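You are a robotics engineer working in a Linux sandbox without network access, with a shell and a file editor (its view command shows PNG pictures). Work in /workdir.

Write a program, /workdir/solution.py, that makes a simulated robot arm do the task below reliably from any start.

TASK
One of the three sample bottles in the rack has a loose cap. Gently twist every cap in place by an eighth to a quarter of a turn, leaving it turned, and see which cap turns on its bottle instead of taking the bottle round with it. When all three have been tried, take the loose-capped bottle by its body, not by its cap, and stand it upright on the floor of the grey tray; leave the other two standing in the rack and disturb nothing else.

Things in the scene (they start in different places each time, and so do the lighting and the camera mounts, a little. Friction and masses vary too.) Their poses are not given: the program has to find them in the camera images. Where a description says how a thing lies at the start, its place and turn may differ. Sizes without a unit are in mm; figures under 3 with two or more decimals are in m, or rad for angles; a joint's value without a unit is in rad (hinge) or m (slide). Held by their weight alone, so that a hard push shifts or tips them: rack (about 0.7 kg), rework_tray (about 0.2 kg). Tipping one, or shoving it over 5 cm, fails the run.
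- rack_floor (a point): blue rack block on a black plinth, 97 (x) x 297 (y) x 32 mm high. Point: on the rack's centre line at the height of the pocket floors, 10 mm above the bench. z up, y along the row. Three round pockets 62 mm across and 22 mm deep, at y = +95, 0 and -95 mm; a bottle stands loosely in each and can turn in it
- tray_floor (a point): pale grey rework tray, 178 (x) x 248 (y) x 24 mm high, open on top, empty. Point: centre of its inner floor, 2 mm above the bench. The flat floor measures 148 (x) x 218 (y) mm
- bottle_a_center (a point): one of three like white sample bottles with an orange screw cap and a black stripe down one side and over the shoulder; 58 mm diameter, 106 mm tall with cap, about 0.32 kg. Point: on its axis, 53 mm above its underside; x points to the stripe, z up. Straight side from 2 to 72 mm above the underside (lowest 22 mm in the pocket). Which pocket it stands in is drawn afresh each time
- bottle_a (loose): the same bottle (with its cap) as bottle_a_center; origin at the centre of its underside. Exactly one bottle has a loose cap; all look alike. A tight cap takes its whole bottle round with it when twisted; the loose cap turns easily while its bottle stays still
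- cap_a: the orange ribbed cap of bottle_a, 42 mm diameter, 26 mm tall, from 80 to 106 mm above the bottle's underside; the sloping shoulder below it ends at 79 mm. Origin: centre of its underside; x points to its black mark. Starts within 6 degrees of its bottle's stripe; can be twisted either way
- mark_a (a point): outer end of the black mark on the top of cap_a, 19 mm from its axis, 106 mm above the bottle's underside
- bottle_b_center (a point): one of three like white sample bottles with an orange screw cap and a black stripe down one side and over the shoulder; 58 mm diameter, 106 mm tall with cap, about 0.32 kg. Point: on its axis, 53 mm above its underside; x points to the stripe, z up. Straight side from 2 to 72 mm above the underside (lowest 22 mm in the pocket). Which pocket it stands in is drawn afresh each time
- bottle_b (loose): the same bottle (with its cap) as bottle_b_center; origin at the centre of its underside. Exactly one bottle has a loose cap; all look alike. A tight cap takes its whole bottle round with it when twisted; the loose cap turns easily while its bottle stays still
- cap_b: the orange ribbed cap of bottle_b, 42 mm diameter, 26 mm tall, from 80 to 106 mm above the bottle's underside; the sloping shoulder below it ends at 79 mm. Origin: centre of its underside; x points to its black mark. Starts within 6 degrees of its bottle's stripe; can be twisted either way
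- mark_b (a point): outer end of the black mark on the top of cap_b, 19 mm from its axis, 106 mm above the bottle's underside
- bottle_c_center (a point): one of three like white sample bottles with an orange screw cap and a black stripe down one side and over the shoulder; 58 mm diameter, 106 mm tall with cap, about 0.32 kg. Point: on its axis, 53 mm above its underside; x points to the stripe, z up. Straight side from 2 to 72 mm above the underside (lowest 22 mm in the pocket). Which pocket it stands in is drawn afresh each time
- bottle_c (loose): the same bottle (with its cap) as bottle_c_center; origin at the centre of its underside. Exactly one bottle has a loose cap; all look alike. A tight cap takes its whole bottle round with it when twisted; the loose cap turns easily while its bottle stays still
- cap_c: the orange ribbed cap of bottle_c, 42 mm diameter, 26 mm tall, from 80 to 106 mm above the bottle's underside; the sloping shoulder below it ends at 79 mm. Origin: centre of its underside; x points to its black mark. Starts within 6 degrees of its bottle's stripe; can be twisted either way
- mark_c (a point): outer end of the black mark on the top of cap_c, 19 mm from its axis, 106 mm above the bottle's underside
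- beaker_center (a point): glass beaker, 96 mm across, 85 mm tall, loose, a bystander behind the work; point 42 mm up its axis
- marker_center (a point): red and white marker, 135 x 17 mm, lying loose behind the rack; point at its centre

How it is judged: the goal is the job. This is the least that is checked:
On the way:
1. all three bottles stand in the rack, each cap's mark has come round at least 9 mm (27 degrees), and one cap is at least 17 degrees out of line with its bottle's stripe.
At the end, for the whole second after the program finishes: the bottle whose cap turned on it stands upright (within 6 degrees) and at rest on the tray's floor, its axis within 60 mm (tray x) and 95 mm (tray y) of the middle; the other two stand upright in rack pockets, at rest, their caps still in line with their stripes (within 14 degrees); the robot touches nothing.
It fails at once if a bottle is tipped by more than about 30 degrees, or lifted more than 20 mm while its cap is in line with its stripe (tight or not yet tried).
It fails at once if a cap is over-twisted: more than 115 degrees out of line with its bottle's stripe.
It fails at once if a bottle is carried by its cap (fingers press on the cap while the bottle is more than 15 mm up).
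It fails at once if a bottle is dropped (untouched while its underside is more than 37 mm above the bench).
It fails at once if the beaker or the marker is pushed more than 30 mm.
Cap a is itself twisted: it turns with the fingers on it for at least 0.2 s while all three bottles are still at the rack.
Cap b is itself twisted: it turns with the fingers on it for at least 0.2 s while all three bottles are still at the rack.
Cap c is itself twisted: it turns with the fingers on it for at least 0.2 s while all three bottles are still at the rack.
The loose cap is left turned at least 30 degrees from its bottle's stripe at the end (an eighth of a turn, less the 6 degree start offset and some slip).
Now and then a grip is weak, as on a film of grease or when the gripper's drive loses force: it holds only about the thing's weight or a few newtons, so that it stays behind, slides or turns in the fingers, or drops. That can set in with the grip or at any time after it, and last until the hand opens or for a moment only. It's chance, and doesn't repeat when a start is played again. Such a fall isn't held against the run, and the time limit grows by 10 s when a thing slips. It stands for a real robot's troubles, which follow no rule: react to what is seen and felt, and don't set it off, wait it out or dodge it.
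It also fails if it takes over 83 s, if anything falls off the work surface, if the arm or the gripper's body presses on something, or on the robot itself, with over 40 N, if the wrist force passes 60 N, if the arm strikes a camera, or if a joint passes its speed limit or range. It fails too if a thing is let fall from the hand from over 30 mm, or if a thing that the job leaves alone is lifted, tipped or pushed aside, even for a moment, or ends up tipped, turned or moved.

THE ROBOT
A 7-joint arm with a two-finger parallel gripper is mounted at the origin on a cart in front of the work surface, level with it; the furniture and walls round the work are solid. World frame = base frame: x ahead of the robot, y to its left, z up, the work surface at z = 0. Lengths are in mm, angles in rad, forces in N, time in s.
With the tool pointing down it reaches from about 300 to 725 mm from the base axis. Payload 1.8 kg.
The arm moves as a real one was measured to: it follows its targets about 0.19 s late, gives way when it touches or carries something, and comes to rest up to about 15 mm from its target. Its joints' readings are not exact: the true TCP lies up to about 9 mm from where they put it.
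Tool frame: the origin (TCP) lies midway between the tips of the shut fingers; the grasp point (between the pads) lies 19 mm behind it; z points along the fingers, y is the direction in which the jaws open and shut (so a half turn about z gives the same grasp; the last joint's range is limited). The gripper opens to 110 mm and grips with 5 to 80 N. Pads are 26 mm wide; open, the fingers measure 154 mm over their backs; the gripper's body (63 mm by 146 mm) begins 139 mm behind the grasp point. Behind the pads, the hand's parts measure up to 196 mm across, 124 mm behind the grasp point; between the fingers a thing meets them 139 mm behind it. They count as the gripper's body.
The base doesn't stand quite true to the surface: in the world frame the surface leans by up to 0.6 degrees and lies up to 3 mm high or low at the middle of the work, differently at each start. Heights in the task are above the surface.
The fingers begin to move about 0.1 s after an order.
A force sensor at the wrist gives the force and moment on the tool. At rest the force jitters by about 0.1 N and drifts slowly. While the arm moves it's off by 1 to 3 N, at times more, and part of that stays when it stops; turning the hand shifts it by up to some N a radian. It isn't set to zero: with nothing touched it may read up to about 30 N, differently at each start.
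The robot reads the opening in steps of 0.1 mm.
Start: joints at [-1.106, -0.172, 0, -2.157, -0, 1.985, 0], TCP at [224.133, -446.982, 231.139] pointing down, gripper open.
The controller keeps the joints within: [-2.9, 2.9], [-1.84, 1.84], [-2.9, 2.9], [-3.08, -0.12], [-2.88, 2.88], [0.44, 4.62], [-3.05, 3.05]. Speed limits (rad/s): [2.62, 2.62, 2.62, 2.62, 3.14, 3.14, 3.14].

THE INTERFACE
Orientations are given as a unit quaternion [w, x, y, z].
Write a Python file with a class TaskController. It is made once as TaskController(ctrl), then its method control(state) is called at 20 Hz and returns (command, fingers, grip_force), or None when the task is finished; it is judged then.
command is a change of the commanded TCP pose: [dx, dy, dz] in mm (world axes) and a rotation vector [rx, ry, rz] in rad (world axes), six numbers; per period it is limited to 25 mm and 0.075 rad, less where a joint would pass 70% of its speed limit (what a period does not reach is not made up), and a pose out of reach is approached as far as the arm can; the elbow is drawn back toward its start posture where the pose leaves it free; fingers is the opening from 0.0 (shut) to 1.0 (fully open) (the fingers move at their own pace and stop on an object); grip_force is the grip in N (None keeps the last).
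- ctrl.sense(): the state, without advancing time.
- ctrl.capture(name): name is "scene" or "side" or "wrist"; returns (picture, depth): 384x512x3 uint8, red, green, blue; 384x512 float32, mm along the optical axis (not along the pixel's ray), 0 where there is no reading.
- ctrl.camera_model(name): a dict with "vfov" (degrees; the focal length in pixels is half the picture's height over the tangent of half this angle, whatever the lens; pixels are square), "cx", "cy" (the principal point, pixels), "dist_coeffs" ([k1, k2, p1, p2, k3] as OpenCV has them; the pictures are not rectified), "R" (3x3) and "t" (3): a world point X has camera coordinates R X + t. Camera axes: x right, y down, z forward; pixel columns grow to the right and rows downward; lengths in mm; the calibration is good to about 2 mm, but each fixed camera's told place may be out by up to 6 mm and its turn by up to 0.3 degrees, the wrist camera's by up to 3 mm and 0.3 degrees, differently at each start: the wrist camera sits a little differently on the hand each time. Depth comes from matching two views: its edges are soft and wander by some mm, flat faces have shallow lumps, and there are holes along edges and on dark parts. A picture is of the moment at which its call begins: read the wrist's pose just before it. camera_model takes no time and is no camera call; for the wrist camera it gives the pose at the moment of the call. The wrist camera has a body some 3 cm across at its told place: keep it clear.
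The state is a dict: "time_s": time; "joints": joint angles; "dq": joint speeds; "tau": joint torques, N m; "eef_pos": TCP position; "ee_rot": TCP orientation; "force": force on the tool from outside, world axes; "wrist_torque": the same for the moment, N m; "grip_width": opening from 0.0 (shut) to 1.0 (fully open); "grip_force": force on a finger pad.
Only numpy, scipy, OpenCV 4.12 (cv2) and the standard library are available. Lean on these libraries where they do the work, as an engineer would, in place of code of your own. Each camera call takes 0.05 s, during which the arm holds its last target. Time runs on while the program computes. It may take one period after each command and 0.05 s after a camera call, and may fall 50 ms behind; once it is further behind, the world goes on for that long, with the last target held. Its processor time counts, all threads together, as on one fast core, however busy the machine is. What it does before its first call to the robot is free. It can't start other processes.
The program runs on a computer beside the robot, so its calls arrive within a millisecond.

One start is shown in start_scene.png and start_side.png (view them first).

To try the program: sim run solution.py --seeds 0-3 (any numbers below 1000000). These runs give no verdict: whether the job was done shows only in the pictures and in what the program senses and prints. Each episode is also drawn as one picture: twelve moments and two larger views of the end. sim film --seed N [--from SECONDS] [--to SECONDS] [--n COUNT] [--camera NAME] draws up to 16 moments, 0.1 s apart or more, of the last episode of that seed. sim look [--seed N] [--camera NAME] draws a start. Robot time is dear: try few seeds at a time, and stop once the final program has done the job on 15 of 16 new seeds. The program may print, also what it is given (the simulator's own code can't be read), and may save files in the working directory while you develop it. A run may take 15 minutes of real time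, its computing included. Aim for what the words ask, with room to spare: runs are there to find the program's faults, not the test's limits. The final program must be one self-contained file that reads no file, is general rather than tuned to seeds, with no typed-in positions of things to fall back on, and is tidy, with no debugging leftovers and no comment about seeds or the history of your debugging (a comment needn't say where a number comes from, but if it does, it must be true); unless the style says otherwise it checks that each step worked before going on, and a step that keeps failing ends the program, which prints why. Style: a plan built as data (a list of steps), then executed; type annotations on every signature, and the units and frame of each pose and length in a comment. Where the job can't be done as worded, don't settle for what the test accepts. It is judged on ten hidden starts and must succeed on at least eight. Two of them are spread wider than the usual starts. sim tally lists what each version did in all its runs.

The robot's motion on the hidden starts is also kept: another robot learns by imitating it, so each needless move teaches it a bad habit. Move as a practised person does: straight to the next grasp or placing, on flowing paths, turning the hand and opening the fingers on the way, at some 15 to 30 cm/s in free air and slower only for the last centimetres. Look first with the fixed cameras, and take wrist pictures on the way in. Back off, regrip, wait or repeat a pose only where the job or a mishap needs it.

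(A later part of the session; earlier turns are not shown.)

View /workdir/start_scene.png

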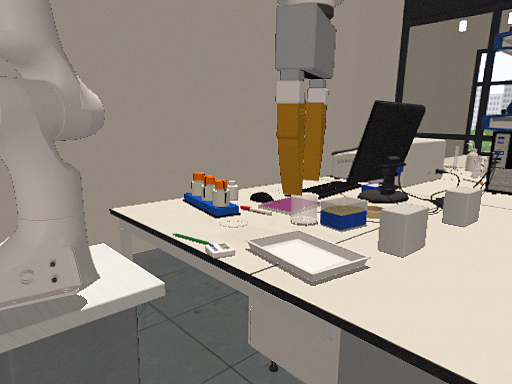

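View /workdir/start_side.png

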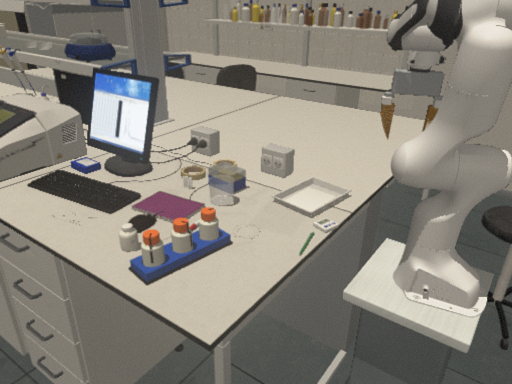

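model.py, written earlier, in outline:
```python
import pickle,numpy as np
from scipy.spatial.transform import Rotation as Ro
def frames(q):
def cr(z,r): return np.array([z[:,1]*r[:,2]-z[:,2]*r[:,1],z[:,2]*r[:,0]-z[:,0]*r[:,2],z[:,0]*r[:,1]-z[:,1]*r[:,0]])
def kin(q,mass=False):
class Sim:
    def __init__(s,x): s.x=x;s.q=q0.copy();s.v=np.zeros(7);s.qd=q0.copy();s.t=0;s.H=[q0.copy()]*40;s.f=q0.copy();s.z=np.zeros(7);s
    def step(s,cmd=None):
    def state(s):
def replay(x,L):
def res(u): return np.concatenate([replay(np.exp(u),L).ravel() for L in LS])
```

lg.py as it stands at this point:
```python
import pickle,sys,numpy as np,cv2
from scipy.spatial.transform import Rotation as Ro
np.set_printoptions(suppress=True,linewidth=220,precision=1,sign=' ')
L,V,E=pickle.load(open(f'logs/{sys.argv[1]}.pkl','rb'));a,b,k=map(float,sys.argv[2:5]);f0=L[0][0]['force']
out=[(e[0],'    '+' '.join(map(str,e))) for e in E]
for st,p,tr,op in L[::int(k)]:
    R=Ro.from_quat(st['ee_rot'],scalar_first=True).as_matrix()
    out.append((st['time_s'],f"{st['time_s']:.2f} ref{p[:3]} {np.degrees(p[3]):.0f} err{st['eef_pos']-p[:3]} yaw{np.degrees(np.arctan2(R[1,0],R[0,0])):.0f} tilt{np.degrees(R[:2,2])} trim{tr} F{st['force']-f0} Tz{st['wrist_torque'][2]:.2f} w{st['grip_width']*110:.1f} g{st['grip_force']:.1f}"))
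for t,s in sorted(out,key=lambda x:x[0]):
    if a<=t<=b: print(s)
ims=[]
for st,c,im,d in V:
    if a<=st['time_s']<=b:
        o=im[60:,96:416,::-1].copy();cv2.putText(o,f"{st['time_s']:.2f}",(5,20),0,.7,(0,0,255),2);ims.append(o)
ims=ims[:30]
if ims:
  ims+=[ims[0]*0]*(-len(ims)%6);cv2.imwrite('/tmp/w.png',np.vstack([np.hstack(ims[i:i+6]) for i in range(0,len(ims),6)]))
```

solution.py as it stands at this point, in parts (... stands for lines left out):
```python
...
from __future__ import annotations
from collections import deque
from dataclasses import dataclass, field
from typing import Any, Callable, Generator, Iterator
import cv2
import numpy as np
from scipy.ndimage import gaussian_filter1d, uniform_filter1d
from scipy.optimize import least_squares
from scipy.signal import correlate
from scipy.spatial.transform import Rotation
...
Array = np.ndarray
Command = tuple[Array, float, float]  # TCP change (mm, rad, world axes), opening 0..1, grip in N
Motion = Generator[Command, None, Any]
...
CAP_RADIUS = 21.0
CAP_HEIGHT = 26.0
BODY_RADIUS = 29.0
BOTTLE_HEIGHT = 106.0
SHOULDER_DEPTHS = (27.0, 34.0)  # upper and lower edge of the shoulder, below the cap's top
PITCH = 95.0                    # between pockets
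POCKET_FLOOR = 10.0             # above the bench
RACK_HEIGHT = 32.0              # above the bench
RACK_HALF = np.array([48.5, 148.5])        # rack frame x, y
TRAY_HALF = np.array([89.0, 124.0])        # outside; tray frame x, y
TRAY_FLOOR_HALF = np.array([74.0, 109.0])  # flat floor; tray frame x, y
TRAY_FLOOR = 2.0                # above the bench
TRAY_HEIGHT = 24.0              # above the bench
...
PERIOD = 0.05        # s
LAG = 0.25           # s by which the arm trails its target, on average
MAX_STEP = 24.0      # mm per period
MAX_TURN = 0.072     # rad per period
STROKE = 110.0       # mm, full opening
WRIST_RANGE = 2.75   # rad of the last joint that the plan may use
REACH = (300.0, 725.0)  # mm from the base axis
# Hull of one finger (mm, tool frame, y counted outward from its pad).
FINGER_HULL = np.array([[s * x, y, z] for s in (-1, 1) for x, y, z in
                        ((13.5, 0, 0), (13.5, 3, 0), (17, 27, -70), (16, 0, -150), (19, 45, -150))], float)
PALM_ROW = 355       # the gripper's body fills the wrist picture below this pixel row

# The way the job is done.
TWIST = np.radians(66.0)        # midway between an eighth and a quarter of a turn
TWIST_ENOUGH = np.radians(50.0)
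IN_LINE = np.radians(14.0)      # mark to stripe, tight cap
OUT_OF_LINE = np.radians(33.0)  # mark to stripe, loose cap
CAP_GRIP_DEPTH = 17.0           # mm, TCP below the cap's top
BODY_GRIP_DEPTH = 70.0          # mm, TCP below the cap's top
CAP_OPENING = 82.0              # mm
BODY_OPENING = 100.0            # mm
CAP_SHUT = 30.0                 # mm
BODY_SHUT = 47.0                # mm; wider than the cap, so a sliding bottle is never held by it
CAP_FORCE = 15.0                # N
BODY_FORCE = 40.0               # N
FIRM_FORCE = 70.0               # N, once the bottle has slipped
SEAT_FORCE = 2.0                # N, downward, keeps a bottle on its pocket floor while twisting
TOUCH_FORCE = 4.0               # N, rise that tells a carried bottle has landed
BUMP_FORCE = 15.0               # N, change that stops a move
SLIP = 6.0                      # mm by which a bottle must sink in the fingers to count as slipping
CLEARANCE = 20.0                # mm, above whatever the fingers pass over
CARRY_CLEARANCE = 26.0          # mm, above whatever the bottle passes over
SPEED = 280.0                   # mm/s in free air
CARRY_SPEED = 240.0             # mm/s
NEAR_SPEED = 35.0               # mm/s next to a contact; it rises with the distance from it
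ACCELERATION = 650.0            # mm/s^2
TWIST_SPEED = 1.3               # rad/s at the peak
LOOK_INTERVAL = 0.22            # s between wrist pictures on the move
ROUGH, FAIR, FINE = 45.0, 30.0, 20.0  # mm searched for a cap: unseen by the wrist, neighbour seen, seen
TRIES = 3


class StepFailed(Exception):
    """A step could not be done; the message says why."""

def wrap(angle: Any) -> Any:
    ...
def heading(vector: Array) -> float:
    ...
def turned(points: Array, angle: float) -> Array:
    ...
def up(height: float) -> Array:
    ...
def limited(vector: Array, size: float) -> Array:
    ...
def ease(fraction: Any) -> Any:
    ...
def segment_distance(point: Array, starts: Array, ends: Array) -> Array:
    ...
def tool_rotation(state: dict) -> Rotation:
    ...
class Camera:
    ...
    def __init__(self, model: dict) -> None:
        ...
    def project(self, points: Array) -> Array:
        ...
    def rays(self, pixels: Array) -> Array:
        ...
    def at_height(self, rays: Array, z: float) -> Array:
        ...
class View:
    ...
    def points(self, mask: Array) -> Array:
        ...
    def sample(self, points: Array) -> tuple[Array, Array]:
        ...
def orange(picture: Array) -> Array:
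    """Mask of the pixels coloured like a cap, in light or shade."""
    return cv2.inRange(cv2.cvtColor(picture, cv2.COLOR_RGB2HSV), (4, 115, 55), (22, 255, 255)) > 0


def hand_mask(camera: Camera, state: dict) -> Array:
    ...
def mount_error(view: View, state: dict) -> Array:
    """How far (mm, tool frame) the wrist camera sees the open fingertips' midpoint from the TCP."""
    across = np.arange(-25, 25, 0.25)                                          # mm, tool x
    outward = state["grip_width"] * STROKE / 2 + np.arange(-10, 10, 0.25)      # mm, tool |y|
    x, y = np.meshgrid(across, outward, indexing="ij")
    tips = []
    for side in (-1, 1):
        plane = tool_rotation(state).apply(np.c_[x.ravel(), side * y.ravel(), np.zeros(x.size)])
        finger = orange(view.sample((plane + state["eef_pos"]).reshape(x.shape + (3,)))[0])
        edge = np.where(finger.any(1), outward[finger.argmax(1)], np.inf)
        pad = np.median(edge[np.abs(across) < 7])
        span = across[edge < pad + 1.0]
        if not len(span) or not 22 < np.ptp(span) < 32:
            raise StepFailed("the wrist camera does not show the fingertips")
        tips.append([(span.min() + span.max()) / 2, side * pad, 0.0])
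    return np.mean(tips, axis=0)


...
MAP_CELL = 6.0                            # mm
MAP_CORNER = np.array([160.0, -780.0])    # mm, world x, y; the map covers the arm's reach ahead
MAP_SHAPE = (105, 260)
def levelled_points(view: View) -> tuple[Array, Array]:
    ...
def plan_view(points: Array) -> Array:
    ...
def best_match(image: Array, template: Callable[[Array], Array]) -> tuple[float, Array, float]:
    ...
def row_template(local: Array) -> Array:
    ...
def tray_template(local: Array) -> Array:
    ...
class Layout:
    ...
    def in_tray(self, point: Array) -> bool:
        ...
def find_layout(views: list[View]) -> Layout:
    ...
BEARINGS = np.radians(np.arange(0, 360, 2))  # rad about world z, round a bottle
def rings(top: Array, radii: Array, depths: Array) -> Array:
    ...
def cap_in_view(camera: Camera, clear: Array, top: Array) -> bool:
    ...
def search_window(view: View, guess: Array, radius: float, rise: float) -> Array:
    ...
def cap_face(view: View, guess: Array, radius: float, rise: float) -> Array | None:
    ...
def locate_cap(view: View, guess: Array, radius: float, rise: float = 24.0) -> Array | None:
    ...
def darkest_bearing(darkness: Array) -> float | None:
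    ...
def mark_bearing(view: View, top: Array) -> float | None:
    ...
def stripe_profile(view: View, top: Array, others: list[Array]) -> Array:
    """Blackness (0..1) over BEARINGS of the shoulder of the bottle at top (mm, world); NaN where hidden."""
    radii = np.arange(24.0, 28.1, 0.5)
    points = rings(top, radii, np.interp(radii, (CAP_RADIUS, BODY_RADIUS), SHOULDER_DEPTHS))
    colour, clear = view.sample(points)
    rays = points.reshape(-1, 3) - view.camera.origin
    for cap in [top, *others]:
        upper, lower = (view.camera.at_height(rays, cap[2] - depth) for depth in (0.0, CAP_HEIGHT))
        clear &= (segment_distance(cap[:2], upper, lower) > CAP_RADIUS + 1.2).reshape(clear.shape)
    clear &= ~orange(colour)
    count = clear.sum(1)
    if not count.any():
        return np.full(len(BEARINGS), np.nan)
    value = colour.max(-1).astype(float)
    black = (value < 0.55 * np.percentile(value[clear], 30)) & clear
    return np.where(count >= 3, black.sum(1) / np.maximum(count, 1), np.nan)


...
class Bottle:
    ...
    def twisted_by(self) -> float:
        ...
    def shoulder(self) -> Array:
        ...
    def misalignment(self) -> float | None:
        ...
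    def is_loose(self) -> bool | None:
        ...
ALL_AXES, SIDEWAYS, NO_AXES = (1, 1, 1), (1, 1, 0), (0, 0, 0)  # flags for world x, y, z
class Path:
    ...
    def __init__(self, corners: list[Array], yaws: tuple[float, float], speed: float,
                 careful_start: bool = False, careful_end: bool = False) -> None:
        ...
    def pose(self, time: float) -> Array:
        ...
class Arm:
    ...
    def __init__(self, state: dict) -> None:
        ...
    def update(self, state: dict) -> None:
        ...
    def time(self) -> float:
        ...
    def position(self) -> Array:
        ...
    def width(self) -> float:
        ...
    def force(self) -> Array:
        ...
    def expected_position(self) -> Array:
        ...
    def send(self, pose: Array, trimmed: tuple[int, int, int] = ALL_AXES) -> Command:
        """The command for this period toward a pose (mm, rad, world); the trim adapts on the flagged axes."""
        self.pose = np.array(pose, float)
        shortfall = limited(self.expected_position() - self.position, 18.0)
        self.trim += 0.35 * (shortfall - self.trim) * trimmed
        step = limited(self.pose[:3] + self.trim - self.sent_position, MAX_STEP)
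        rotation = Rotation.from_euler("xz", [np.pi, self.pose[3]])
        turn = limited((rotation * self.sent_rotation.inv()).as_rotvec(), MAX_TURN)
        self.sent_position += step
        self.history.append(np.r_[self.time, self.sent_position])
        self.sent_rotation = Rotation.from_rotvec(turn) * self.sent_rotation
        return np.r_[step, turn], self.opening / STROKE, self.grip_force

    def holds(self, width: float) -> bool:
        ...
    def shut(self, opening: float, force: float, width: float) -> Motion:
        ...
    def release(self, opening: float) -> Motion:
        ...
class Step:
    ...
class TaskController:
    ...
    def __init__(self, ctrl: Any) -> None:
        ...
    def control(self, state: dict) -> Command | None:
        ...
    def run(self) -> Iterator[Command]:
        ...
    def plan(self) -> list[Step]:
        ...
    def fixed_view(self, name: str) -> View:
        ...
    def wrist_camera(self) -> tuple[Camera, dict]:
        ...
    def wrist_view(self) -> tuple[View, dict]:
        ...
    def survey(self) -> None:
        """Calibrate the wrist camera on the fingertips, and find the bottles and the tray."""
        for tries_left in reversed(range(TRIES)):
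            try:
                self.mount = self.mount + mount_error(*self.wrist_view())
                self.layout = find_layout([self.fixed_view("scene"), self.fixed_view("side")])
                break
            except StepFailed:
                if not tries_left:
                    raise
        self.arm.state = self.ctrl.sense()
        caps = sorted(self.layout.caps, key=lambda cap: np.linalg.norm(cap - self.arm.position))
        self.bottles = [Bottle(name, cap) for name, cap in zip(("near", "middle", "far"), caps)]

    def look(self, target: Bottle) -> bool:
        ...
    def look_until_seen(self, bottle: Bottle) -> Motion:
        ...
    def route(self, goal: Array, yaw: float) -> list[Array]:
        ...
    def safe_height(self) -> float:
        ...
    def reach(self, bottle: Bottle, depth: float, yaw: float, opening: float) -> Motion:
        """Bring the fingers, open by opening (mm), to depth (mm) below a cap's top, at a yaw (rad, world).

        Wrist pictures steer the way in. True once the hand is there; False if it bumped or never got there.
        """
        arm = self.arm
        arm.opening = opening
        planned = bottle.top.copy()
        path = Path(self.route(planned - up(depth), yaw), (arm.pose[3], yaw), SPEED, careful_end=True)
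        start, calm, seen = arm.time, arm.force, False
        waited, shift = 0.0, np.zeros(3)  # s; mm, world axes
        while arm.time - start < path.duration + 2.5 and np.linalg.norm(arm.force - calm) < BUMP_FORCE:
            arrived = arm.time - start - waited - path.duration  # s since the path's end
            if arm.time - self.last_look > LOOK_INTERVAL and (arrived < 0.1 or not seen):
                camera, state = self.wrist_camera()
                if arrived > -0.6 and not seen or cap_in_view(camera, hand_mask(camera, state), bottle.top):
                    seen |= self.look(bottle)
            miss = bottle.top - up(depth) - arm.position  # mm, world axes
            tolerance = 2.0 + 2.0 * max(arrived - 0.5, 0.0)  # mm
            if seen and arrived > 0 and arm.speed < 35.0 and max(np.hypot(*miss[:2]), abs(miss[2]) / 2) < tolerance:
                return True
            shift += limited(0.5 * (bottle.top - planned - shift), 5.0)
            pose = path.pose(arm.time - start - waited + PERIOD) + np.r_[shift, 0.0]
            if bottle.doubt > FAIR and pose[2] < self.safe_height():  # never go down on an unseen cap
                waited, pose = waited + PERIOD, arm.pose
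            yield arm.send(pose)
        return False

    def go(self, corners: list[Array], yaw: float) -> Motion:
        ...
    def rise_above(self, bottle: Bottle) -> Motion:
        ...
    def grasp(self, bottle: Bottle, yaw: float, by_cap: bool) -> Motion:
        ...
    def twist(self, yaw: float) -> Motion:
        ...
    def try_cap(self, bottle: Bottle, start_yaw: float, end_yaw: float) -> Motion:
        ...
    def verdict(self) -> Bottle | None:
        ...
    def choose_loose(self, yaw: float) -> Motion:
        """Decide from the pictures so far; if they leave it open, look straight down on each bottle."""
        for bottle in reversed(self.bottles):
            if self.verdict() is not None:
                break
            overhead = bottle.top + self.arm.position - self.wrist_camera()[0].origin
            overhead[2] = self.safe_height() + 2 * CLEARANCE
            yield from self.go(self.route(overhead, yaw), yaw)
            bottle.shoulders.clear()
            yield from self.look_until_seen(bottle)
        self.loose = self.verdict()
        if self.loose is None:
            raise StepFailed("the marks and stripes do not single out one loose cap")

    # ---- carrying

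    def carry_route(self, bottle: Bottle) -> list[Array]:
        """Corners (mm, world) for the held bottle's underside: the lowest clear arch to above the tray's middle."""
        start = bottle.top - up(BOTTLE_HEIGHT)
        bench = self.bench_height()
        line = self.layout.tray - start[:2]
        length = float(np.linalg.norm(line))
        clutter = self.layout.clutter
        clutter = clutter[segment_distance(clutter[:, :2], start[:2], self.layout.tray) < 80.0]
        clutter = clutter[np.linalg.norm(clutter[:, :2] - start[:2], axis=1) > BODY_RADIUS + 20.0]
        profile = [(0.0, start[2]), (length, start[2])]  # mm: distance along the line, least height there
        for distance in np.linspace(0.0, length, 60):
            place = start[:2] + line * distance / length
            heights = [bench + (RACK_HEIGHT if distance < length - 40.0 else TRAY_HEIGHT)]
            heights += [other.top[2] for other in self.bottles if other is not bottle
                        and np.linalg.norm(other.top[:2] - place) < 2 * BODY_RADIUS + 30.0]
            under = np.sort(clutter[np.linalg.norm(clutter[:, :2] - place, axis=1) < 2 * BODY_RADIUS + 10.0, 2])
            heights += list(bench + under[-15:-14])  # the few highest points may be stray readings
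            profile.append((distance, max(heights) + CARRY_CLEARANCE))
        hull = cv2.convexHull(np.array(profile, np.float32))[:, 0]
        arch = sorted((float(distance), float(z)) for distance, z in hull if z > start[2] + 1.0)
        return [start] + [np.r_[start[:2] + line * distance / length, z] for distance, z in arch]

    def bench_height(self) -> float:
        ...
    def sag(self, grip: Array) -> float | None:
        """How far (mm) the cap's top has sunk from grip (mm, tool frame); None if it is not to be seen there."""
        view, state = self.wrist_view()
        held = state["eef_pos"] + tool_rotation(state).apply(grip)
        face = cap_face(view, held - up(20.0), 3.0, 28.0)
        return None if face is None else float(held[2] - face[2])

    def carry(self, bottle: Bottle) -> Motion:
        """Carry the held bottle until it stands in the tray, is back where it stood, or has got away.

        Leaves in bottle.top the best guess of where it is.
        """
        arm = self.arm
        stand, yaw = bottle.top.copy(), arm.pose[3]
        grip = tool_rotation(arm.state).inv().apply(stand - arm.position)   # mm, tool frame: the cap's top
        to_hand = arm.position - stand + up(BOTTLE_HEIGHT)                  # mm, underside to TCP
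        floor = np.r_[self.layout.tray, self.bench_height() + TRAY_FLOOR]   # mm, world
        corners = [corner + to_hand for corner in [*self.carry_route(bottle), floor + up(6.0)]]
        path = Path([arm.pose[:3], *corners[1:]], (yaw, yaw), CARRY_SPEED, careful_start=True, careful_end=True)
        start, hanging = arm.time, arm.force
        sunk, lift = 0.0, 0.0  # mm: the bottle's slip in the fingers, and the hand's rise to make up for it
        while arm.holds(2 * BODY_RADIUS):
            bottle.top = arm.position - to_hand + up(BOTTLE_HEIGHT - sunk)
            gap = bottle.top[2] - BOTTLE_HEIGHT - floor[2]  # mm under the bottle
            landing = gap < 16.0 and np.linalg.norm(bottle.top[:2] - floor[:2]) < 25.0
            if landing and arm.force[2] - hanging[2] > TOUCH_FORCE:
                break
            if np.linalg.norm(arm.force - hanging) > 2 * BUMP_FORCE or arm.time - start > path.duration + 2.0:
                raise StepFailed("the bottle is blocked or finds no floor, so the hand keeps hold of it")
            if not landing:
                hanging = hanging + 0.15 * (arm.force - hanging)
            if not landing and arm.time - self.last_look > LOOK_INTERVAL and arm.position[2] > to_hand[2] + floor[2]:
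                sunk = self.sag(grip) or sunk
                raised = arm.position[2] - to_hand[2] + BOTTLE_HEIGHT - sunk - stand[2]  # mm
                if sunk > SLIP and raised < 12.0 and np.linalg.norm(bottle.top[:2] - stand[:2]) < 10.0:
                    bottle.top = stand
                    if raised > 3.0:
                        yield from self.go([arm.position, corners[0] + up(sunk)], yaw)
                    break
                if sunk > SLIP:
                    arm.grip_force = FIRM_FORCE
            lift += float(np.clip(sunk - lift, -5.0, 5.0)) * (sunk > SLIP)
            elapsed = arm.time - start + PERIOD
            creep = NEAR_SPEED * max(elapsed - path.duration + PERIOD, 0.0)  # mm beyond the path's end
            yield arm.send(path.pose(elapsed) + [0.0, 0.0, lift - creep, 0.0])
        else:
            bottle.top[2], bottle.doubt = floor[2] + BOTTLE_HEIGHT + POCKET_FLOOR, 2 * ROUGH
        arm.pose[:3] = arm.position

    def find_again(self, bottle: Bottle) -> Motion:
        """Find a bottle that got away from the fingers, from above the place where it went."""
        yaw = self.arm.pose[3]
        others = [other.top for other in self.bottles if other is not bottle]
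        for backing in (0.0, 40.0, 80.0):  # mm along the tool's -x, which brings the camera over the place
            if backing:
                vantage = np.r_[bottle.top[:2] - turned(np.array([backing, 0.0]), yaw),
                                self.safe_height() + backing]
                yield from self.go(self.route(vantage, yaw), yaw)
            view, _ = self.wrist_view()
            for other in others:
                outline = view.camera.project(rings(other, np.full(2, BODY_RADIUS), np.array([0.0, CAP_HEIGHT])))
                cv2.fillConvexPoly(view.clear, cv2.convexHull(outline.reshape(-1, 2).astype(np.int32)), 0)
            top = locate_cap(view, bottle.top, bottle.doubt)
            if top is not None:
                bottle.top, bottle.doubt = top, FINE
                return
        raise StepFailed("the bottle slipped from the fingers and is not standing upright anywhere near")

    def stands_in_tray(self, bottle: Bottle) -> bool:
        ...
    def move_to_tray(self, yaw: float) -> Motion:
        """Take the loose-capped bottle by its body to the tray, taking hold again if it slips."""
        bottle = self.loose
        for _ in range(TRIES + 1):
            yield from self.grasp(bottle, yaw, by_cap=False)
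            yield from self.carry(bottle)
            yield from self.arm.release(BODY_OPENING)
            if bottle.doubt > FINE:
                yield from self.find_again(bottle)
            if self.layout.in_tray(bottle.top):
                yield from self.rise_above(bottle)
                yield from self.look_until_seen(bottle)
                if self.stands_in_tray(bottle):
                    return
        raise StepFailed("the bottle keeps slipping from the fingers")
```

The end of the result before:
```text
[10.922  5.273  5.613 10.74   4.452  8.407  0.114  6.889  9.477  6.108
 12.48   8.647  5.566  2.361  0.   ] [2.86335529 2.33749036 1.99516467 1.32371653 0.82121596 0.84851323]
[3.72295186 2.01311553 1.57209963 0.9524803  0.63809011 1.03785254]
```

```bash
cd /workdir; cat > tune.py <<'E'
import numpy as np,itertools,solution as S
from model import Sim
from multiprocessing import Pool
x=np.load('x.npy')
def mk(rate,share,kp,lag):
    class A(S.Arm):
        est=np.zeros(3)
        def send(s,pose,tr=(1,1,1)):
            S.LAG=lag
            s.pose=np.array(pose,float);short=S.limited(s.expected_position()-s.position,18)
            rem=np.linalg.norm(s.goal-s.pose[:3])
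            s.est=s.est+rate*(short*(share if s.speed>30 else 1)-s.est)*tr
            # proportional push on what the trim has not yet made good
            s.trim=s.est+kp*S.limited(short-s.est,4.)*tr*(s.speed<30)
            step=S.limited(s.pose[:3]+s.trim-s.sent_position,24);R=S.Rotation.from_euler('xz',[np.pi,s.pose[3]])
            t=S.limited((R*s.sent_rotation.inv()).as_rotvec(),.072);s.sent_position+=step;s.history.append(np.r_[s.time,s.sent_position]);s.sent_rotation=S.Rotation.from_rotvec(t)*s.sent_rotation
            return np.r_[step,t]
    return A
def run(par):
    out=[]
    for c,an,k in (((575,193),-.26,2),((493,150),.26,0),((430,330),-.1,1),((500,110),0,0)):
        caps=[np.r_[np.array(c)+i*95*np.array([-np.sin(an),np.cos(an)]),120] for i in(-1,0,1)];B=an-np.pi/2;A_=B+S.TWIST
        s=Sim(x);T=S.TaskController.__new__(S.TaskController);arm=T.arm=mk(*par)(s.state());T.bottles=[S.Bottle('',p) for p in caps];o=[]
        for g,y,y2 in((caps[0]-S.up(17),A_,B),(caps[1]-S.up(17),B,A_),(caps[2]-S.up(17),A_,B),(caps[k]-S.up(70),B,B)):
            arm.goal=g;p=S.Path(T.route(g,y),(arm.pose[3],y),280,careful_end=True);t0=s.t;e=[]
            while s.t-t0<p.duration+1.5:
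                t=s.t-t0-p.duration;s.step(arm.send(p.pose(s.t-t0+.05) if t<.6 else np.r_[g,y+(y2-y)*S.ease((t-.6)/1.4)]));arm.update(s.state())
                if t>0: m=arm.position-g;e.append([np.hypot(*m[:2]),abs(m[2])])
            for _ in range(11): t=s.t-t0-p.duration;s.step(arm.send(np.r_[g,y+(y2-y)*S.ease((t-.6)/1.4)]));arm.update(s.state())
            e=np.array(e);o.append(np.r_[e[[6,10,14,20],0],e[10,1]])
        out.append(o)
    return np.array(out)
if __name__=='__main__':
    np.set_printoptions(precision=1,suppress=True,linewidth=200)
    ps=list(itertools.product((.2,.35,.6),(0.,.5,.75,1.),(0,1.),(.25,)))
    with Pool(4) as P:
        for p,r in zip(ps,P.map(run,ps)): print(p,r.mean((0,1)),r.max((0,1)),'by move',r[:,:,1].mean(0))
E
OPENBLAS_NUM_THREADS=1 python3 tune.py
```

```text
(0.2, 0.0, 0, 0.25) [3.7 2.2 1.8 1.3 1.1] [7.8 5.2 4.1 3.8 3.4] by move [1.9 1.7 3.7 1.5]
(0.2, 0.0, 1.0, 0.25) [3.  1.6 1.3 1.  1.3] [6.5 3.7 3.3 2.3 3.2] by move [1.3 1.8 2.  1.4]
(0.2, 0.5, 0, 0.25) [2.7 1.7 1.5 1.2 1.3] [5.1 3.9 3.2 3.5 4.4] by move [1.6 1.9 1.9 1.7]
(0.2, 0.5, 1.0, 0.25) [2.4 1.5 1.5 1.  1.1] [4.8 3.3 4.2 2.2 2.9] by move [1.1 1.7 1.8 1.1]
(0.2, 0.75, 0, 0.25) [3.  2.4 2.2 1.8 1.5] [6.9 4.5 4.1 3.6 4.5] by move [2.2 2.9 3.1 1.4]
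(0.2, 0.75, 1.0, 0.25) [2.9 2.1 2.1 1.5 1.2] [5.2 3.9 5.7 3.1 3.2] by move [2.  2.5 3.2 0.8]
(0.2, 1.0, 0, 0.25) [3.8 3.3 3.  2.7 1.8] [6.6 6.7 7.4 6.3 5.1] by move [3.1 3.3 5.2 1.5]
(0.2, 1.0, 1.0, 0.25) [3.4 3.  2.9 2.3 1.4] [6.2 6.5 7.7 4.3 4.7] by move [2.9 2.9 5.1 1.2]
(0.35, 0.0, 0, 0.25) [3.4 1.8 1.7 1.2 1.2] [7.3 4.1 3.9 3.7 3. ] by move [1.5 1.4 2.7 1.5]
(0.35, 0.0, 1.0, 0.25) [2.9 1.6 1.4 1.  1.3] [6.1 3.6 3.4 2.4 3.5] by move [1.3 1.8 1.8 1.4]
(0.35, 0.5, 0, 0.25) [2.6 1.5 1.7 1.1 1.2] [5.1 3.3 4.2 2.3 3.2] by move [1.1 1.9 1.7 1.1]
(0.35, 0.5, 1.0, 0.25) [2.4 1.6 1.8 1.1 1.2] [4.6 3.5 5.2 2.1 2.9] by move [0.9 2.1 2.2 1.1]
(0.35, 0.75, 0, 0.25) [3.  2.1 2.3 1.9 1.5] [5.2 4.8 5.7 4.  4.7] by move [1.7 2.6 3.5 0.8]
(0.35, 0.75, 1.0, 0.25) [2.9 2.2 2.4 2.  1.2] [5.5 4.5 6.4 4.4 3.4] by move [1.5 2.9 3.4 1.3]
(0.35, 1.0, 0, 0.25) [3.9 3.5 3.5 2.4 1.5] [9.6 8.4 9.1 6.  4.9] by move [2.3 3.6 6.3 1.8]
(0.35, 1.0, 1.0, 0.25) [3.7 3.5 3.5 2.1 1.3] [10.1  9.   8.5  5.5  4. ] by move [2.1 3.6 6.4 2. ]
(0.6, 0.0, 0, 0.25) [3.2 1.8 1.5 1.1 1.3] [6.5 4.  3.8 2.7 3. ] by move [1.3 1.7 2.4 1.6]
(0.6, 0.0, 1.0, 0.25) [2.9 1.7 1.5 1.  1.2] [6.  3.6 3.9 2.4 2.7] by move [1.3 1.8 2.2 1.4]
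(0.6, 0.5, 0, 0.25) [2.6 1.5 1.8 1.  0.9] [4.6 3.6 5.2 2.3 2.3] by move [0.9 2.2 1.8 1.1]
(0.6, 0.5, 1.0, 0.25) [2.5 1.5 1.7 1.1 0.9] [4.6 3.7 5.1 2.1 2.2] by move [0.8 2.3 1.7 0.9]
(0.6, 0.75, 0, 0.25) [2.8 2.  2.4 1.9 1.1] [5.8 4.2 6.1 4.9 2.3] by move [1.1 2.8 2.9 1.3]
(0.6, 0.75, 1.0, 0.25) [2.8 2.2 2.4 1.9 1. ] [5.9 4.5 6.2 4.9 1.9] by move [1.1 3.  3.1 1.4]
(0.6, 1.0, 0, 0.25) [3.8 3.6 3.3 2.1 1.1] [10.6  9.4  8.5  5.   2.8] by move [1.5 3.9 6.7 2.2]
(0.6, 1.0, 1.0, 0.25) [3.7 3.6 3.5 2.  1.1] [10.7  9.3  8.4  2.9  2.7] by move [1.5 4.1 6.9 2. ]
```

```bash
cd /workdir; python3 - <<'E'
s=open('solution.py').read()
def rep(a,b):
    global s
    assert s.count(a)==1,(s.count(a),a); s=s.replace(a,b)
def between(a,b,new):
    global s
    i=s.index(a); j=s.index(b,i) if b else len(s); s=s[:i]+new+s[j:]
rep("        self.trim += 0.35 * (shortfall - self.trim) * trimmed\n","        share = 0.5 if self.speed > 30.0 else 1.0  # about half of the drag goes when the arm stops\n        self.trim += 0.4 * (share * shortfall - self.trim) * trimmed\n")
rep("tolerance = 2.0 + 2.0 * max(arrived - 0.5, 0.0)","tolerance = 2.5 + 3.0 * np.clip(arrived - 0.4, 0.0, 1.0)")
rep("arm.speed < 35.0 and","arm.speed < 45.0 and")
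rep("np.radians(14.0)      #","np.radians(20.0)      #");rep("np.radians(33.0)  #","np.radians(35.0)  #")
rep("TOUCH_FORCE = 4.0","TOUCH_FORCE = 3.5")
rep("(4, 115, 55), (22, 255, 255)","(3, 115, 40), (25, 255, 255)")
rep("    clear &= ~orange(colour)\n","    clear &= ~orange(colour) & (colour[..., 2] < colour[..., 0] + 25.0)  # neither cap nor blue rack\n")
rep('''            raise StepFailed("the wrist camera does not show the fingertips")''','''            print("The fingertips were not made out; using the wrist camera's calibration as told.")
            return np.zeros(3)''')
rep('''        for tries_left in reversed(range(TRIES)):
            try:
                self.mount = self.mount + mount_error(*self.wrist_view())
''','''        self.mount = mount_error(*self.wrist_view())
        for tries_left in reversed(range(TRIES)):
            try:
''')
rep('''            raise StepFailed("the marks and stripes do not single out one loose cap")
''','''            raise StepFailed("the marks and stripes do not single out one loose cap")
        if (self.loose.misalignment() or np.pi) < OUT_OF_LINE:  # the bottle came part of the way with its cap
            done = self.loose.twisted_by()
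            yield from self.try_cap(self.loose, yaw + done - np.sign(done) * TWIST_MOST, yaw)
''')
rep("TWIST_ENOUGH = np.radians(50.0)\n","TWIST_ENOUGH = np.radians(50.0)\nTWIST_MOST = np.radians(86.0)\n")
between("    def carry(self","    def find_again",'''    def carry(self, bottle: Bottle) -> Motion:
        """Carry the held bottle until it stands in the tray, is back where it stood, or has got away.

        Leaves the best guess of its place in bottle.top, with a wide bottle.doubt if it got away.
        """
        arm = self.arm
        pickup, stand, yaw = arm.pose[:3].copy(), bottle.top.copy(), arm.pose[3]  # mm, mm, rad; world
        grip = tool_rotation(arm.state).inv().apply(stand - arm.position)         # mm, tool frame: cap's top
        to_hand = arm.position - stand + up(BOTTLE_HEIGHT)                        # mm, underside to TCP
        floor = np.r_[self.layout.tray, self.bench_height() + TRAY_FLOOR]         # mm, world
        corners = [corner + to_hand for corner in [*self.carry_route(bottle), floor + up(5.0)]]
        path = Path([pickup, *corners], (yaw, yaw), CARRY_SPEED, careful_start=True, careful_end=True)
        start = self.last_look = arm.time
        hanging = arm.force    # N, running mean while the bottle is in the air
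        sunk, lift = 0.0, 0.0  # mm: the bottle's slip in the fingers, and the hand's rise to make up for it
        while arm.holds(2 * BODY_RADIUS):
            underside = arm.position - to_hand - up(sunk)  # mm, world
            if underside[2] < floor[2] + 16.0 and np.linalg.norm(underside[:2] - floor[:2]) < 25.0:
                if arm.force[2] - hanging[2] > TOUCH_FORCE:
                    arm.pose[:3] = arm.position
                    bottle.top = np.r_[underside[:2], floor[2] + BOTTLE_HEIGHT]
                    return
            else:
                hanging = hanging + 0.15 * (arm.force - hanging)
                if arm.time - self.last_look > LOOK_INTERVAL:
                    sunk = self.sag(grip) or sunk
            if sunk > SLIP:
                moved = arm.position - to_hand + up(BOTTLE_HEIGHT - sunk) - stand  # mm, world axes
                if moved[2] < 12.0 and np.linalg.norm(moved[:2]) < 10.0:  # hardly left its place: set it back
                    if moved[2] > 3.0:
                        yield from self.go([arm.position, pickup + up(sunk)], yaw)
                    arm.pose[:3] = arm.position
                    return
                arm.grip_force = FIRM_FORCE
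                lift += float(np.clip(sunk - lift, -5.0, 5.0))
            elapsed = arm.time - start + PERIOD
            if np.linalg.norm(arm.force - hanging) > 2 * BUMP_FORCE or elapsed > path.duration + 2.0:
                raise StepFailed("the bottle is blocked or finds no floor, so the hand keeps hold of it")
            creep = NEAR_SPEED * max(elapsed - path.duration + PERIOD, 0.0)  # mm beyond the path's end
            yield arm.send(path.pose(elapsed) + [0.0, 0.0, lift - creep, 0.0])
        bottle.top = np.r_[(arm.position - to_hand)[:2], floor[2] + POCKET_FLOOR + BOTTLE_HEIGHT]
        bottle.doubt = LOST

''')
rep("        return [start] + [np.r_[start","        return [np.r_[start")
rep("ROUGH, FAIR, FINE = 45.0, 30.0, 20.0  # mm searched for a cap: unseen by the wrist, neighbour seen, seen","# Radius (mm) searched for a cap that was: dropped; surveyed; placed by a neighbour; seen from the wrist.\nLOST, ROUGH, FAIR, FINE = 90.0, 45.0, 30.0, 20.0")
rep("if bottle.doubt > FINE:\n                yield from self.find_again","if bottle.doubt == LOST:\n                yield from self.find_again")
open('solution.py','w').write(s)
E
cat > inj.txt <<'E'
_U=TaskController
class TaskController(_U):
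    n=0;m=0
    def twist(s,y):
        s.n+=1
        g=super().twist(y);t=s.arm.time
        for c in g: yield (c[0],.5,c[2]) if s.n==2 and s.arm.time-t>.55 else c
    def verdict(s):
        s.m+=1
        return None if s.m==1 else super().verdict()
    k=0
    def carry(s,b):
        s.k+=1;t=s.arm.time;p=s.arm.position;off=False
        if s.k==1: s.arm.holds=lambda w:True
        for c in super().carry(b):
            if s.k==1: c=(c[0],59.5/110,c[2])
            if s.k==2 and np.linalg.norm(s.arm.position[:2]-p[:2])>DROP: off=True;s.arm.opening=66
            yield (c[0],.6,c[2]) if off else c
        if s.k==1: del s.arm.holds
DROP=110
E
cat solution.py tail.txt inj.txt > dev.py; sim run dev.py --seeds 1
```

```text
seed 1: ran (25.79 s, 0.19 s of it while the program computed)
  peaks (forces smoothed over 0.04 s; joint_speed as a share of its limit): {'wrist_N': 5.34, 'joint_speed': 0.4}
  printed:
    0.1-3.4 reach near True miss [ 0.5 -0.  17.1] trim [ 0.7 -1.  -0.1]
      twist err [-0.4  1.5 -1.1] [ 2.4 -0.8 -0.5] load [-0.5 -1.5  1.3]
    5.5-6.5 reach middle True miss [ 1.1  2.1 20. ] trim [-1.1 -1.2  1.5]
      twist err [ 0.  -3.  -2.2] [ 0.  -0.3 -2.5] load [ 0.7  1.7 -0. ]
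    8.6-9.8 reach middle True miss [-0.8  0.4 17.2] trim [-2.5  2.7  4.8]
      twist err [ 0.8 -0.2  0.1] [0.7 0.4 0.1] load [1.4 1.3 1.3]
    11.6-13.4 reach far True miss [-0.2  1.8 17.5] trim [2.6 3.8 1.1]
      twist err [1.9 0.2 1.4] [0.7 0.  1.6] load [-2.2 -2.8  2.4]
    16.6-19.1 reach near True miss [ 1.4  1.8 70.8] trim [2.8 3.9 1.9]
    19.4-20.5 carry [528.2  55.4 120.5] 20.0 floor gap 7.2 [0.8, 14.6]
    20.7-21.3 reach near True miss [ 1.6  0.3 66.9] trim [ 0.5  0.4 -1.9]
    21.6-23.0 carry [549.1 -91.3 123.3] 90.0 floor gap 10.0 [-0.0, -0.0, -0.0, 0.0]
    Stopped at 'stand the loose-capped bottle in the tray': the wrist camera does not show the near cap and its mark.
    tag 1695 [('near', -69, 68, True), ('middle', 64, 4, False), ('far', -66, 5, False)] [ 571.7 -144.2  117.9] [ 571. -177.]
seed 1 drawn, picture: /workdir/pics/film_14_1.png
1 run
```

```bash
cd /workdir; python3 lg.py 1695 19.3 26 2; sim film --seed 1 --from 22.2 --to 24.5 --n 12 --camera scene
```

View /tmp/w.png

```text
19.35 ref[ 528.2   55.4   50.5] -75 err[-0.9  0.7 -0.4] yaw-75 tilt[-0.8 -0.9] trim[ 3.8  3.4  1.9] F[ 2.2  0.7 -2.3] Tz0.03 w57.5 g2.6
19.45 ref[ 528.2   55.5   53.4] -75 err[-0.4  0.7 -3.2] yaw-75 tilt[-0.8 -0.9] trim[ 3.8  3.2  2.1] F[-0.  -0.2 -0.6] Tz0.05 w55.0 g39.9
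19.55 ref[ 528.1   55.6   59.1] -75 err[-0.3  0.6 -8.9] yaw-75 tilt[-0.8 -0.8] trim[ 3.9  3.   2.2] F[-0.3 -0.1 -0.5] Tz0.03 w57.9 g0.1
19.65 ref[ 528.    55.8   73.3] -75 err[  1.    0.2 -22.3] yaw-75 tilt[-0.7 -0.8] trim[ 3.1  2.8  3.2] F[-1.2 -0.2 -0.7] Tz0.02 w59.3 g0.4
    19.7 sag 0.8181957257477563
19.80 ref[ 528.    55.5   87.6] -75 err[  3.7   0.7 -33.6] yaw-75 tilt[-0.3 -0.7] trim[ 1.4  2.1  4.2] F[-1.1 -0.5 -1.6] Tz0.02 w59.5 g0.7
19.90 ref[ 528.7   51.2   96.5] -75 err[  3.3   5.6 -36.7] yaw-75 tilt[-0.3 -0.6] trim[ 0.4  1.3  5.1] F[-1.3 -0.  -2.2] Tz0.03 w59.5 g0.5
    20.0 sag 14.556116788002214
20.05 ref[ 530.6   56.4   69.1] -75 err[ 2.   0.1  9.9] yaw-75 tilt[-0.2 -0.3] trim[-0.7  0.6  5.7] F[-1.6  0.2 -0.6] Tz0.03 w59.5 g0.5
20.15 ref[ 528.4   55.5   65.4] -75 err[ 6.5 -0.3 23.6] yaw-75 tilt[ 0.4 -0.1] trim[-1.7  0.3  3.6] F[ 0.  -0.5  2.9] Tz0.02 w59.5 g0.0
20.25 ref[ 528.2   55.4   65.1] -75 err[ 4.9 -0.4 21.7] yaw-75 tilt[ 0.1 -0.2] trim[-2.4  0.4  0.4] F[ 0.3  0.   1.1] Tz0.04 w59.5 g0.0
20.35 ref[ 528.2   55.4   65.1] -75 err[ 0.5 -0.2 13.8] yaw-75 tilt[-0.3 -0.2] trim[-1.2  0.5 -2. ] F[ 0.1 -0.1  0.4] Tz0.02 w59.5 g0.7
20.45 ref[ 528.2   55.4   65.1] -75 err[-0.4  0.3  6.8] yaw-75 tilt[-0.3 -0.3] trim[-0.8  0.3 -2.3] F[ 1.   0.2 -0.1] Tz0.03 w59.5 g0.5
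20.55 ref[ 527.9   55.8   69.4] -75 err[-0.   0.1 -1.8] yaw-75 tilt[-0.4 -0.3] trim[-0.8  0.3 -2.3] F[ 0.6 -0.   0.5] Tz0.03 w59.5 g0.4
20.65 ref[ 527.9   55.8   69.4] -75 err[-0.3 -0.  -3.4] yaw-75 tilt[-0.5 -0.3] trim[-0.8  0.3 -2.3] F[-0.1 -0.3 -0.5] Tz0.03 w68.5 g0.0
    20.75 look near True [ 528.3   57.   120.4] 320
20.80 ref[ 528.1   56.9   62.2] -75 err[-0.5 -1.2  3.8] yaw-75 tilt[-0.5 -0.3] trim[-0.6  0.3 -0.8] F[-0.3 -0.5  0.1] Tz0.03 w98.1 g0.0
20.90 ref[ 528.2   57.    55.4] -75 err[-0.7 -1.3 10.5] yaw-75 tilt[-0.5 -0.3] trim[-0.5  0.5  0.1] F[-0.2 -0.8  0.2] Tz0.03 w99.8 g0.0
21.00 ref[ 528.3   57.    50.4] -75 err[-1.2 -0.9 14.7] yaw-75 tilt[-0.6 -0.3] trim[-0.   0.6 -1.1] F[-0.2 -0.1  0.6] Tz0.03 w100.0 g0.0
    21.05 look near True [ 528.4   57.1  120.4] 320
21.15 ref[ 528.4   57.1   50.4] -75 err[-1.5 -0.3  9.6] yaw-75 tilt[-0.6 -0.3] trim[ 0.3  0.4 -1.7] F[-0.2 -0.1 -0.3] Tz0.04 w100.0 g0.0
21.25 ref[ 528.4   57.1   50.4] -75 err[-1.5 -0.2  5.1] yaw-75 tilt[-0.7 -0.3] trim[ 0.5  0.4 -1.9] F[-0.3 -0.2 -0.4] Tz0.03 w100.0 g0.0
21.35 ref[ 528.4   57.1   50.4] -75 err[-1.6 -0.4  1.5] yaw-75 tilt[-0.8 -0.4] trim[ 0.7  0.4 -1.9] F[-0.4 -0.  -0.2] Tz0.02 w100.0 g0.0
21.45 ref[ 528.4   57.1   50.4] -75 err[-1.7 -0.6 -0.4] yaw-75 tilt[-0.9 -0.4] trim[ 1.6  0.8 -1.9] F[-0.2 -0.2 -0. ] Tz0.04 w90.9 g0.0
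21.55 ref[ 528.4   57.1   50.4] -75 err[-1.3 -0.6 -0.7] yaw-75 tilt[-0.8 -0.3] trim[ 1.9  0.9 -1.9] F[ 1.7  0.7  0.4] Tz0.03 w57.5 g0.3
21.65 ref[ 528.3   57.1   53.3] -75 err[-1.  -0.4 -3.5] yaw-75 tilt[-0.7 -0.3] trim[ 2.   1.  -1.5] F[-0.8 -0.3  1. ] Tz0.03 w54.9 g39.9
21.75 ref[ 528.2   57.    59. ] -75 err[-0.8 -0.4 -9.2] yaw-75 tilt[-0.7 -0.3] trim[ 2.4  1.1 -1.3] F[-0.8 -0.4  1.5] Tz0.04 w54.9 g39.9
21.85 ref[ 527.9   56.9   73.2] -75 err[ -0.4  -0.2 -23.4] yaw-75 tilt[-0.7 -0.3] trim[ 2.7  1.3  0.4] F[-0.9 -0.5 -0.1] Tz0.04 w54.9 g39.9
    21.9 sag -0.04439548262490689
22.00 ref[ 527.7   56.2   87.5] -75 err[  0.3   0.8 -37.2] yaw-75 tilt[-0.7 -0.3] trim[ 2.7  1.2  4.7] F[-0.8 -0.3 -4.1] Tz0.02 w54.9 g39.9
22.10 ref[ 528.3   51.6   96.3] -75 err[  1.6   6.1 -42.1] yaw-75 tilt[-0.5 -0.2] trim[ 1.3  0.6  6. ] F[-0.7 -1.  -5.1] Tz0.06 w54.9 g39.9
    22.2 sag -0.01639095625068876
22.25 ref[ 532.1   30.7   98.7] -75 err[ -1.4  25.7 -26.6] yaw-75 tilt[-0.7 -0.1] trim[ 0.4  0.2  7.8] F[ 0.2  0.2 -3.6] Tz0.03 w54.9 g39.9
22.35 ref[ 536.1    8.9   98.7] -75 err[ -2.5  44.5 -12.9] yaw-76 tilt[-0.2  0. ] trim[-0.7 -0.8  7.8] F[-0.5  1.1 -2. ] Tz0.03 w54.9 g39.9
22.45 ref[542.5 -26.5  98.7] -75 err[-6.3 69.3 -3.6] yaw-76 tilt[ 0.3  0.1] trim[-1.7 -1.7  6. ] F[-0.   1.9 -2.1] Tz0.03 w54.9 g39.9
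    22.5 sag -0.014311887806940149
22.60 ref[546.8 -50.2  98.7] -75 err[-7.7 61.2 -0. ] yaw-76 tilt[ 0.5  0. ] trim[-1.9 -1.7  4.6] F[ 0.1  1.2 -2.9] Tz0.03 w54.9 g39.9
22.70 ref[551.1 -73.8  98.7] -75 err[-11.4  58.6  -0.3] yaw-76 tilt[ 0.5 -0.1] trim[-1.1 -1.1  3.9] F[-0.8 -0.8 -3. ] Tz0.04 w54.9 g39.9
    22.8 sag 0.027969532400845765
22.85 ref[ 557.6 -109.2   98.7] -75 err[-14.8  52.1  -1.1] yaw-76 tilt[ 0.6 -0.4] trim[ 0.3  1.1  3.3] F[ 0.2 -1.4 -3.4] Tz0.03 w54.9 g39.9
22.95 ref[ 561.9 -132.8   98.4] -75 err[-16.   52.4  -1.3] yaw-76 tilt[ 0.6 -0.6] trim[ 1.3  2.2  3. ] F[-0.2  0.4 -2.6] Tz0.03 w54.9 g39.9
23.05 ref[ 561.9 -132.8   98.4] -75 err[-10.6  29.6   0. ] yaw-76 tilt[ 0.7 -0.9] trim[ 1.3  2.2  3. ] F[-0.2  0.2 -0.9] Tz0.03 w64.3 g0.0
23.15 ref[ 561.9 -132.8   99.2] -75 err[-3.3  8.5  2.4] yaw-76 tilt[ 1.  -1.1] trim[ 0.9  3.   1.6] F[ 0.5 -2.1  0.4] Tz0.04 w74.9 g0.0
23.30 ref[ 561.9 -132.8  105.7] -75 err[ 1.3 -6.2 -2.9] yaw-76 tilt[ 1.  -1.2] trim[ 0.4  3.8  0.1] F[ 0.  -1.2  0.6] Tz0.03 w98.8 g0.0
23.40 ref[ 561.9 -132.8  118.7] -75 err[  2.   -5.6 -17. ] yaw-76 tilt[ 0.9 -1.2] trim[-0.4  6.8 -0.3] F[-0.1 -0.8 -0.2] Tz0.04 w99.8 g0.0
23.50 ref[ 561.9 -132.8  134.6] -75 err[  1.8  -2.  -32.5] yaw-75 tilt[ 0.6 -1.1] trim[-0.5  4.4  0.4] F[-0.8 -0.3 -0.9] Tz0.02 w100.0 g0.0
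23.60 ref[ 561.9 -132.8  144.5] -75 err[  2.5   1.5 -37.4] yaw-75 tilt[ 0.3 -0.9] trim[-0.9  2.9  1.8] F[-0.3  0.1 -1. ] Tz0.04 w100.0 g0.0
23.70 ref[ 561.9 -132.8  147.9] -75 err[  3.9   2.7 -29.3] yaw-75 tilt[ 0.2 -0.8] trim[-1.6  1.9  3.1] F[-0.   0.5 -0.9] Tz0.04 w100.0 g0.0
23.80 ref[ 561.9 -132.8  147.9] -75 err[  5.5   2.  -14.9] yaw-75 tilt[ 0.3 -0.6] trim[-2.4  1.3  3.4] F[ 0.3 -0.5  0.7] Tz0.04 w100.0 g0.0
23.90 ref[ 561.9 -132.8  147.9] -75 err[ 6.2  0.5 -3.5] yaw-75 tilt[ 0.7 -0.6] trim[-3.2  1.1  2.6] F[-0.2 -0.3  1.5] Tz0.03 w100.0 g0.0
24.00 ref[ 561.9 -132.8  147.9] -75 err[ 5.7 -0.6  1.7] yaw-75 tilt[ 0.9 -0.5] trim[-3.6  1.1  1.4] F[-0.3  0.4  0.9] Tz0.03 w100.0 g0.0
    24.1 look near False [ 571.7 -144.2  117.9] 320
24.15 ref[ 561.9 -132.8  147.9] -75 err[ 5.1 -1.1  2.1] yaw-75 tilt[ 0.9 -0.4] trim[-3.6  1.1  1.4] F[-0.2 -0.3 -0. ] Tz0.02 w100.0 g0.0
    24.2 look near False [ 571.7 -144.2  117.9] 320
    24.3 look near False [ 571.7 -144.2  117.9] 320
24.35 ref[ 561.9 -132.8  147.9] -75 err[ 4.7 -0.4  1.6] yaw-75 tilt[ 0.8 -0.4] trim[-3.6  1.1  1.4] F[-0.3 -0.3  0.4] Tz0.03 w100.0 g0.0
picture: /workdir/pics/part_0_1.png
```

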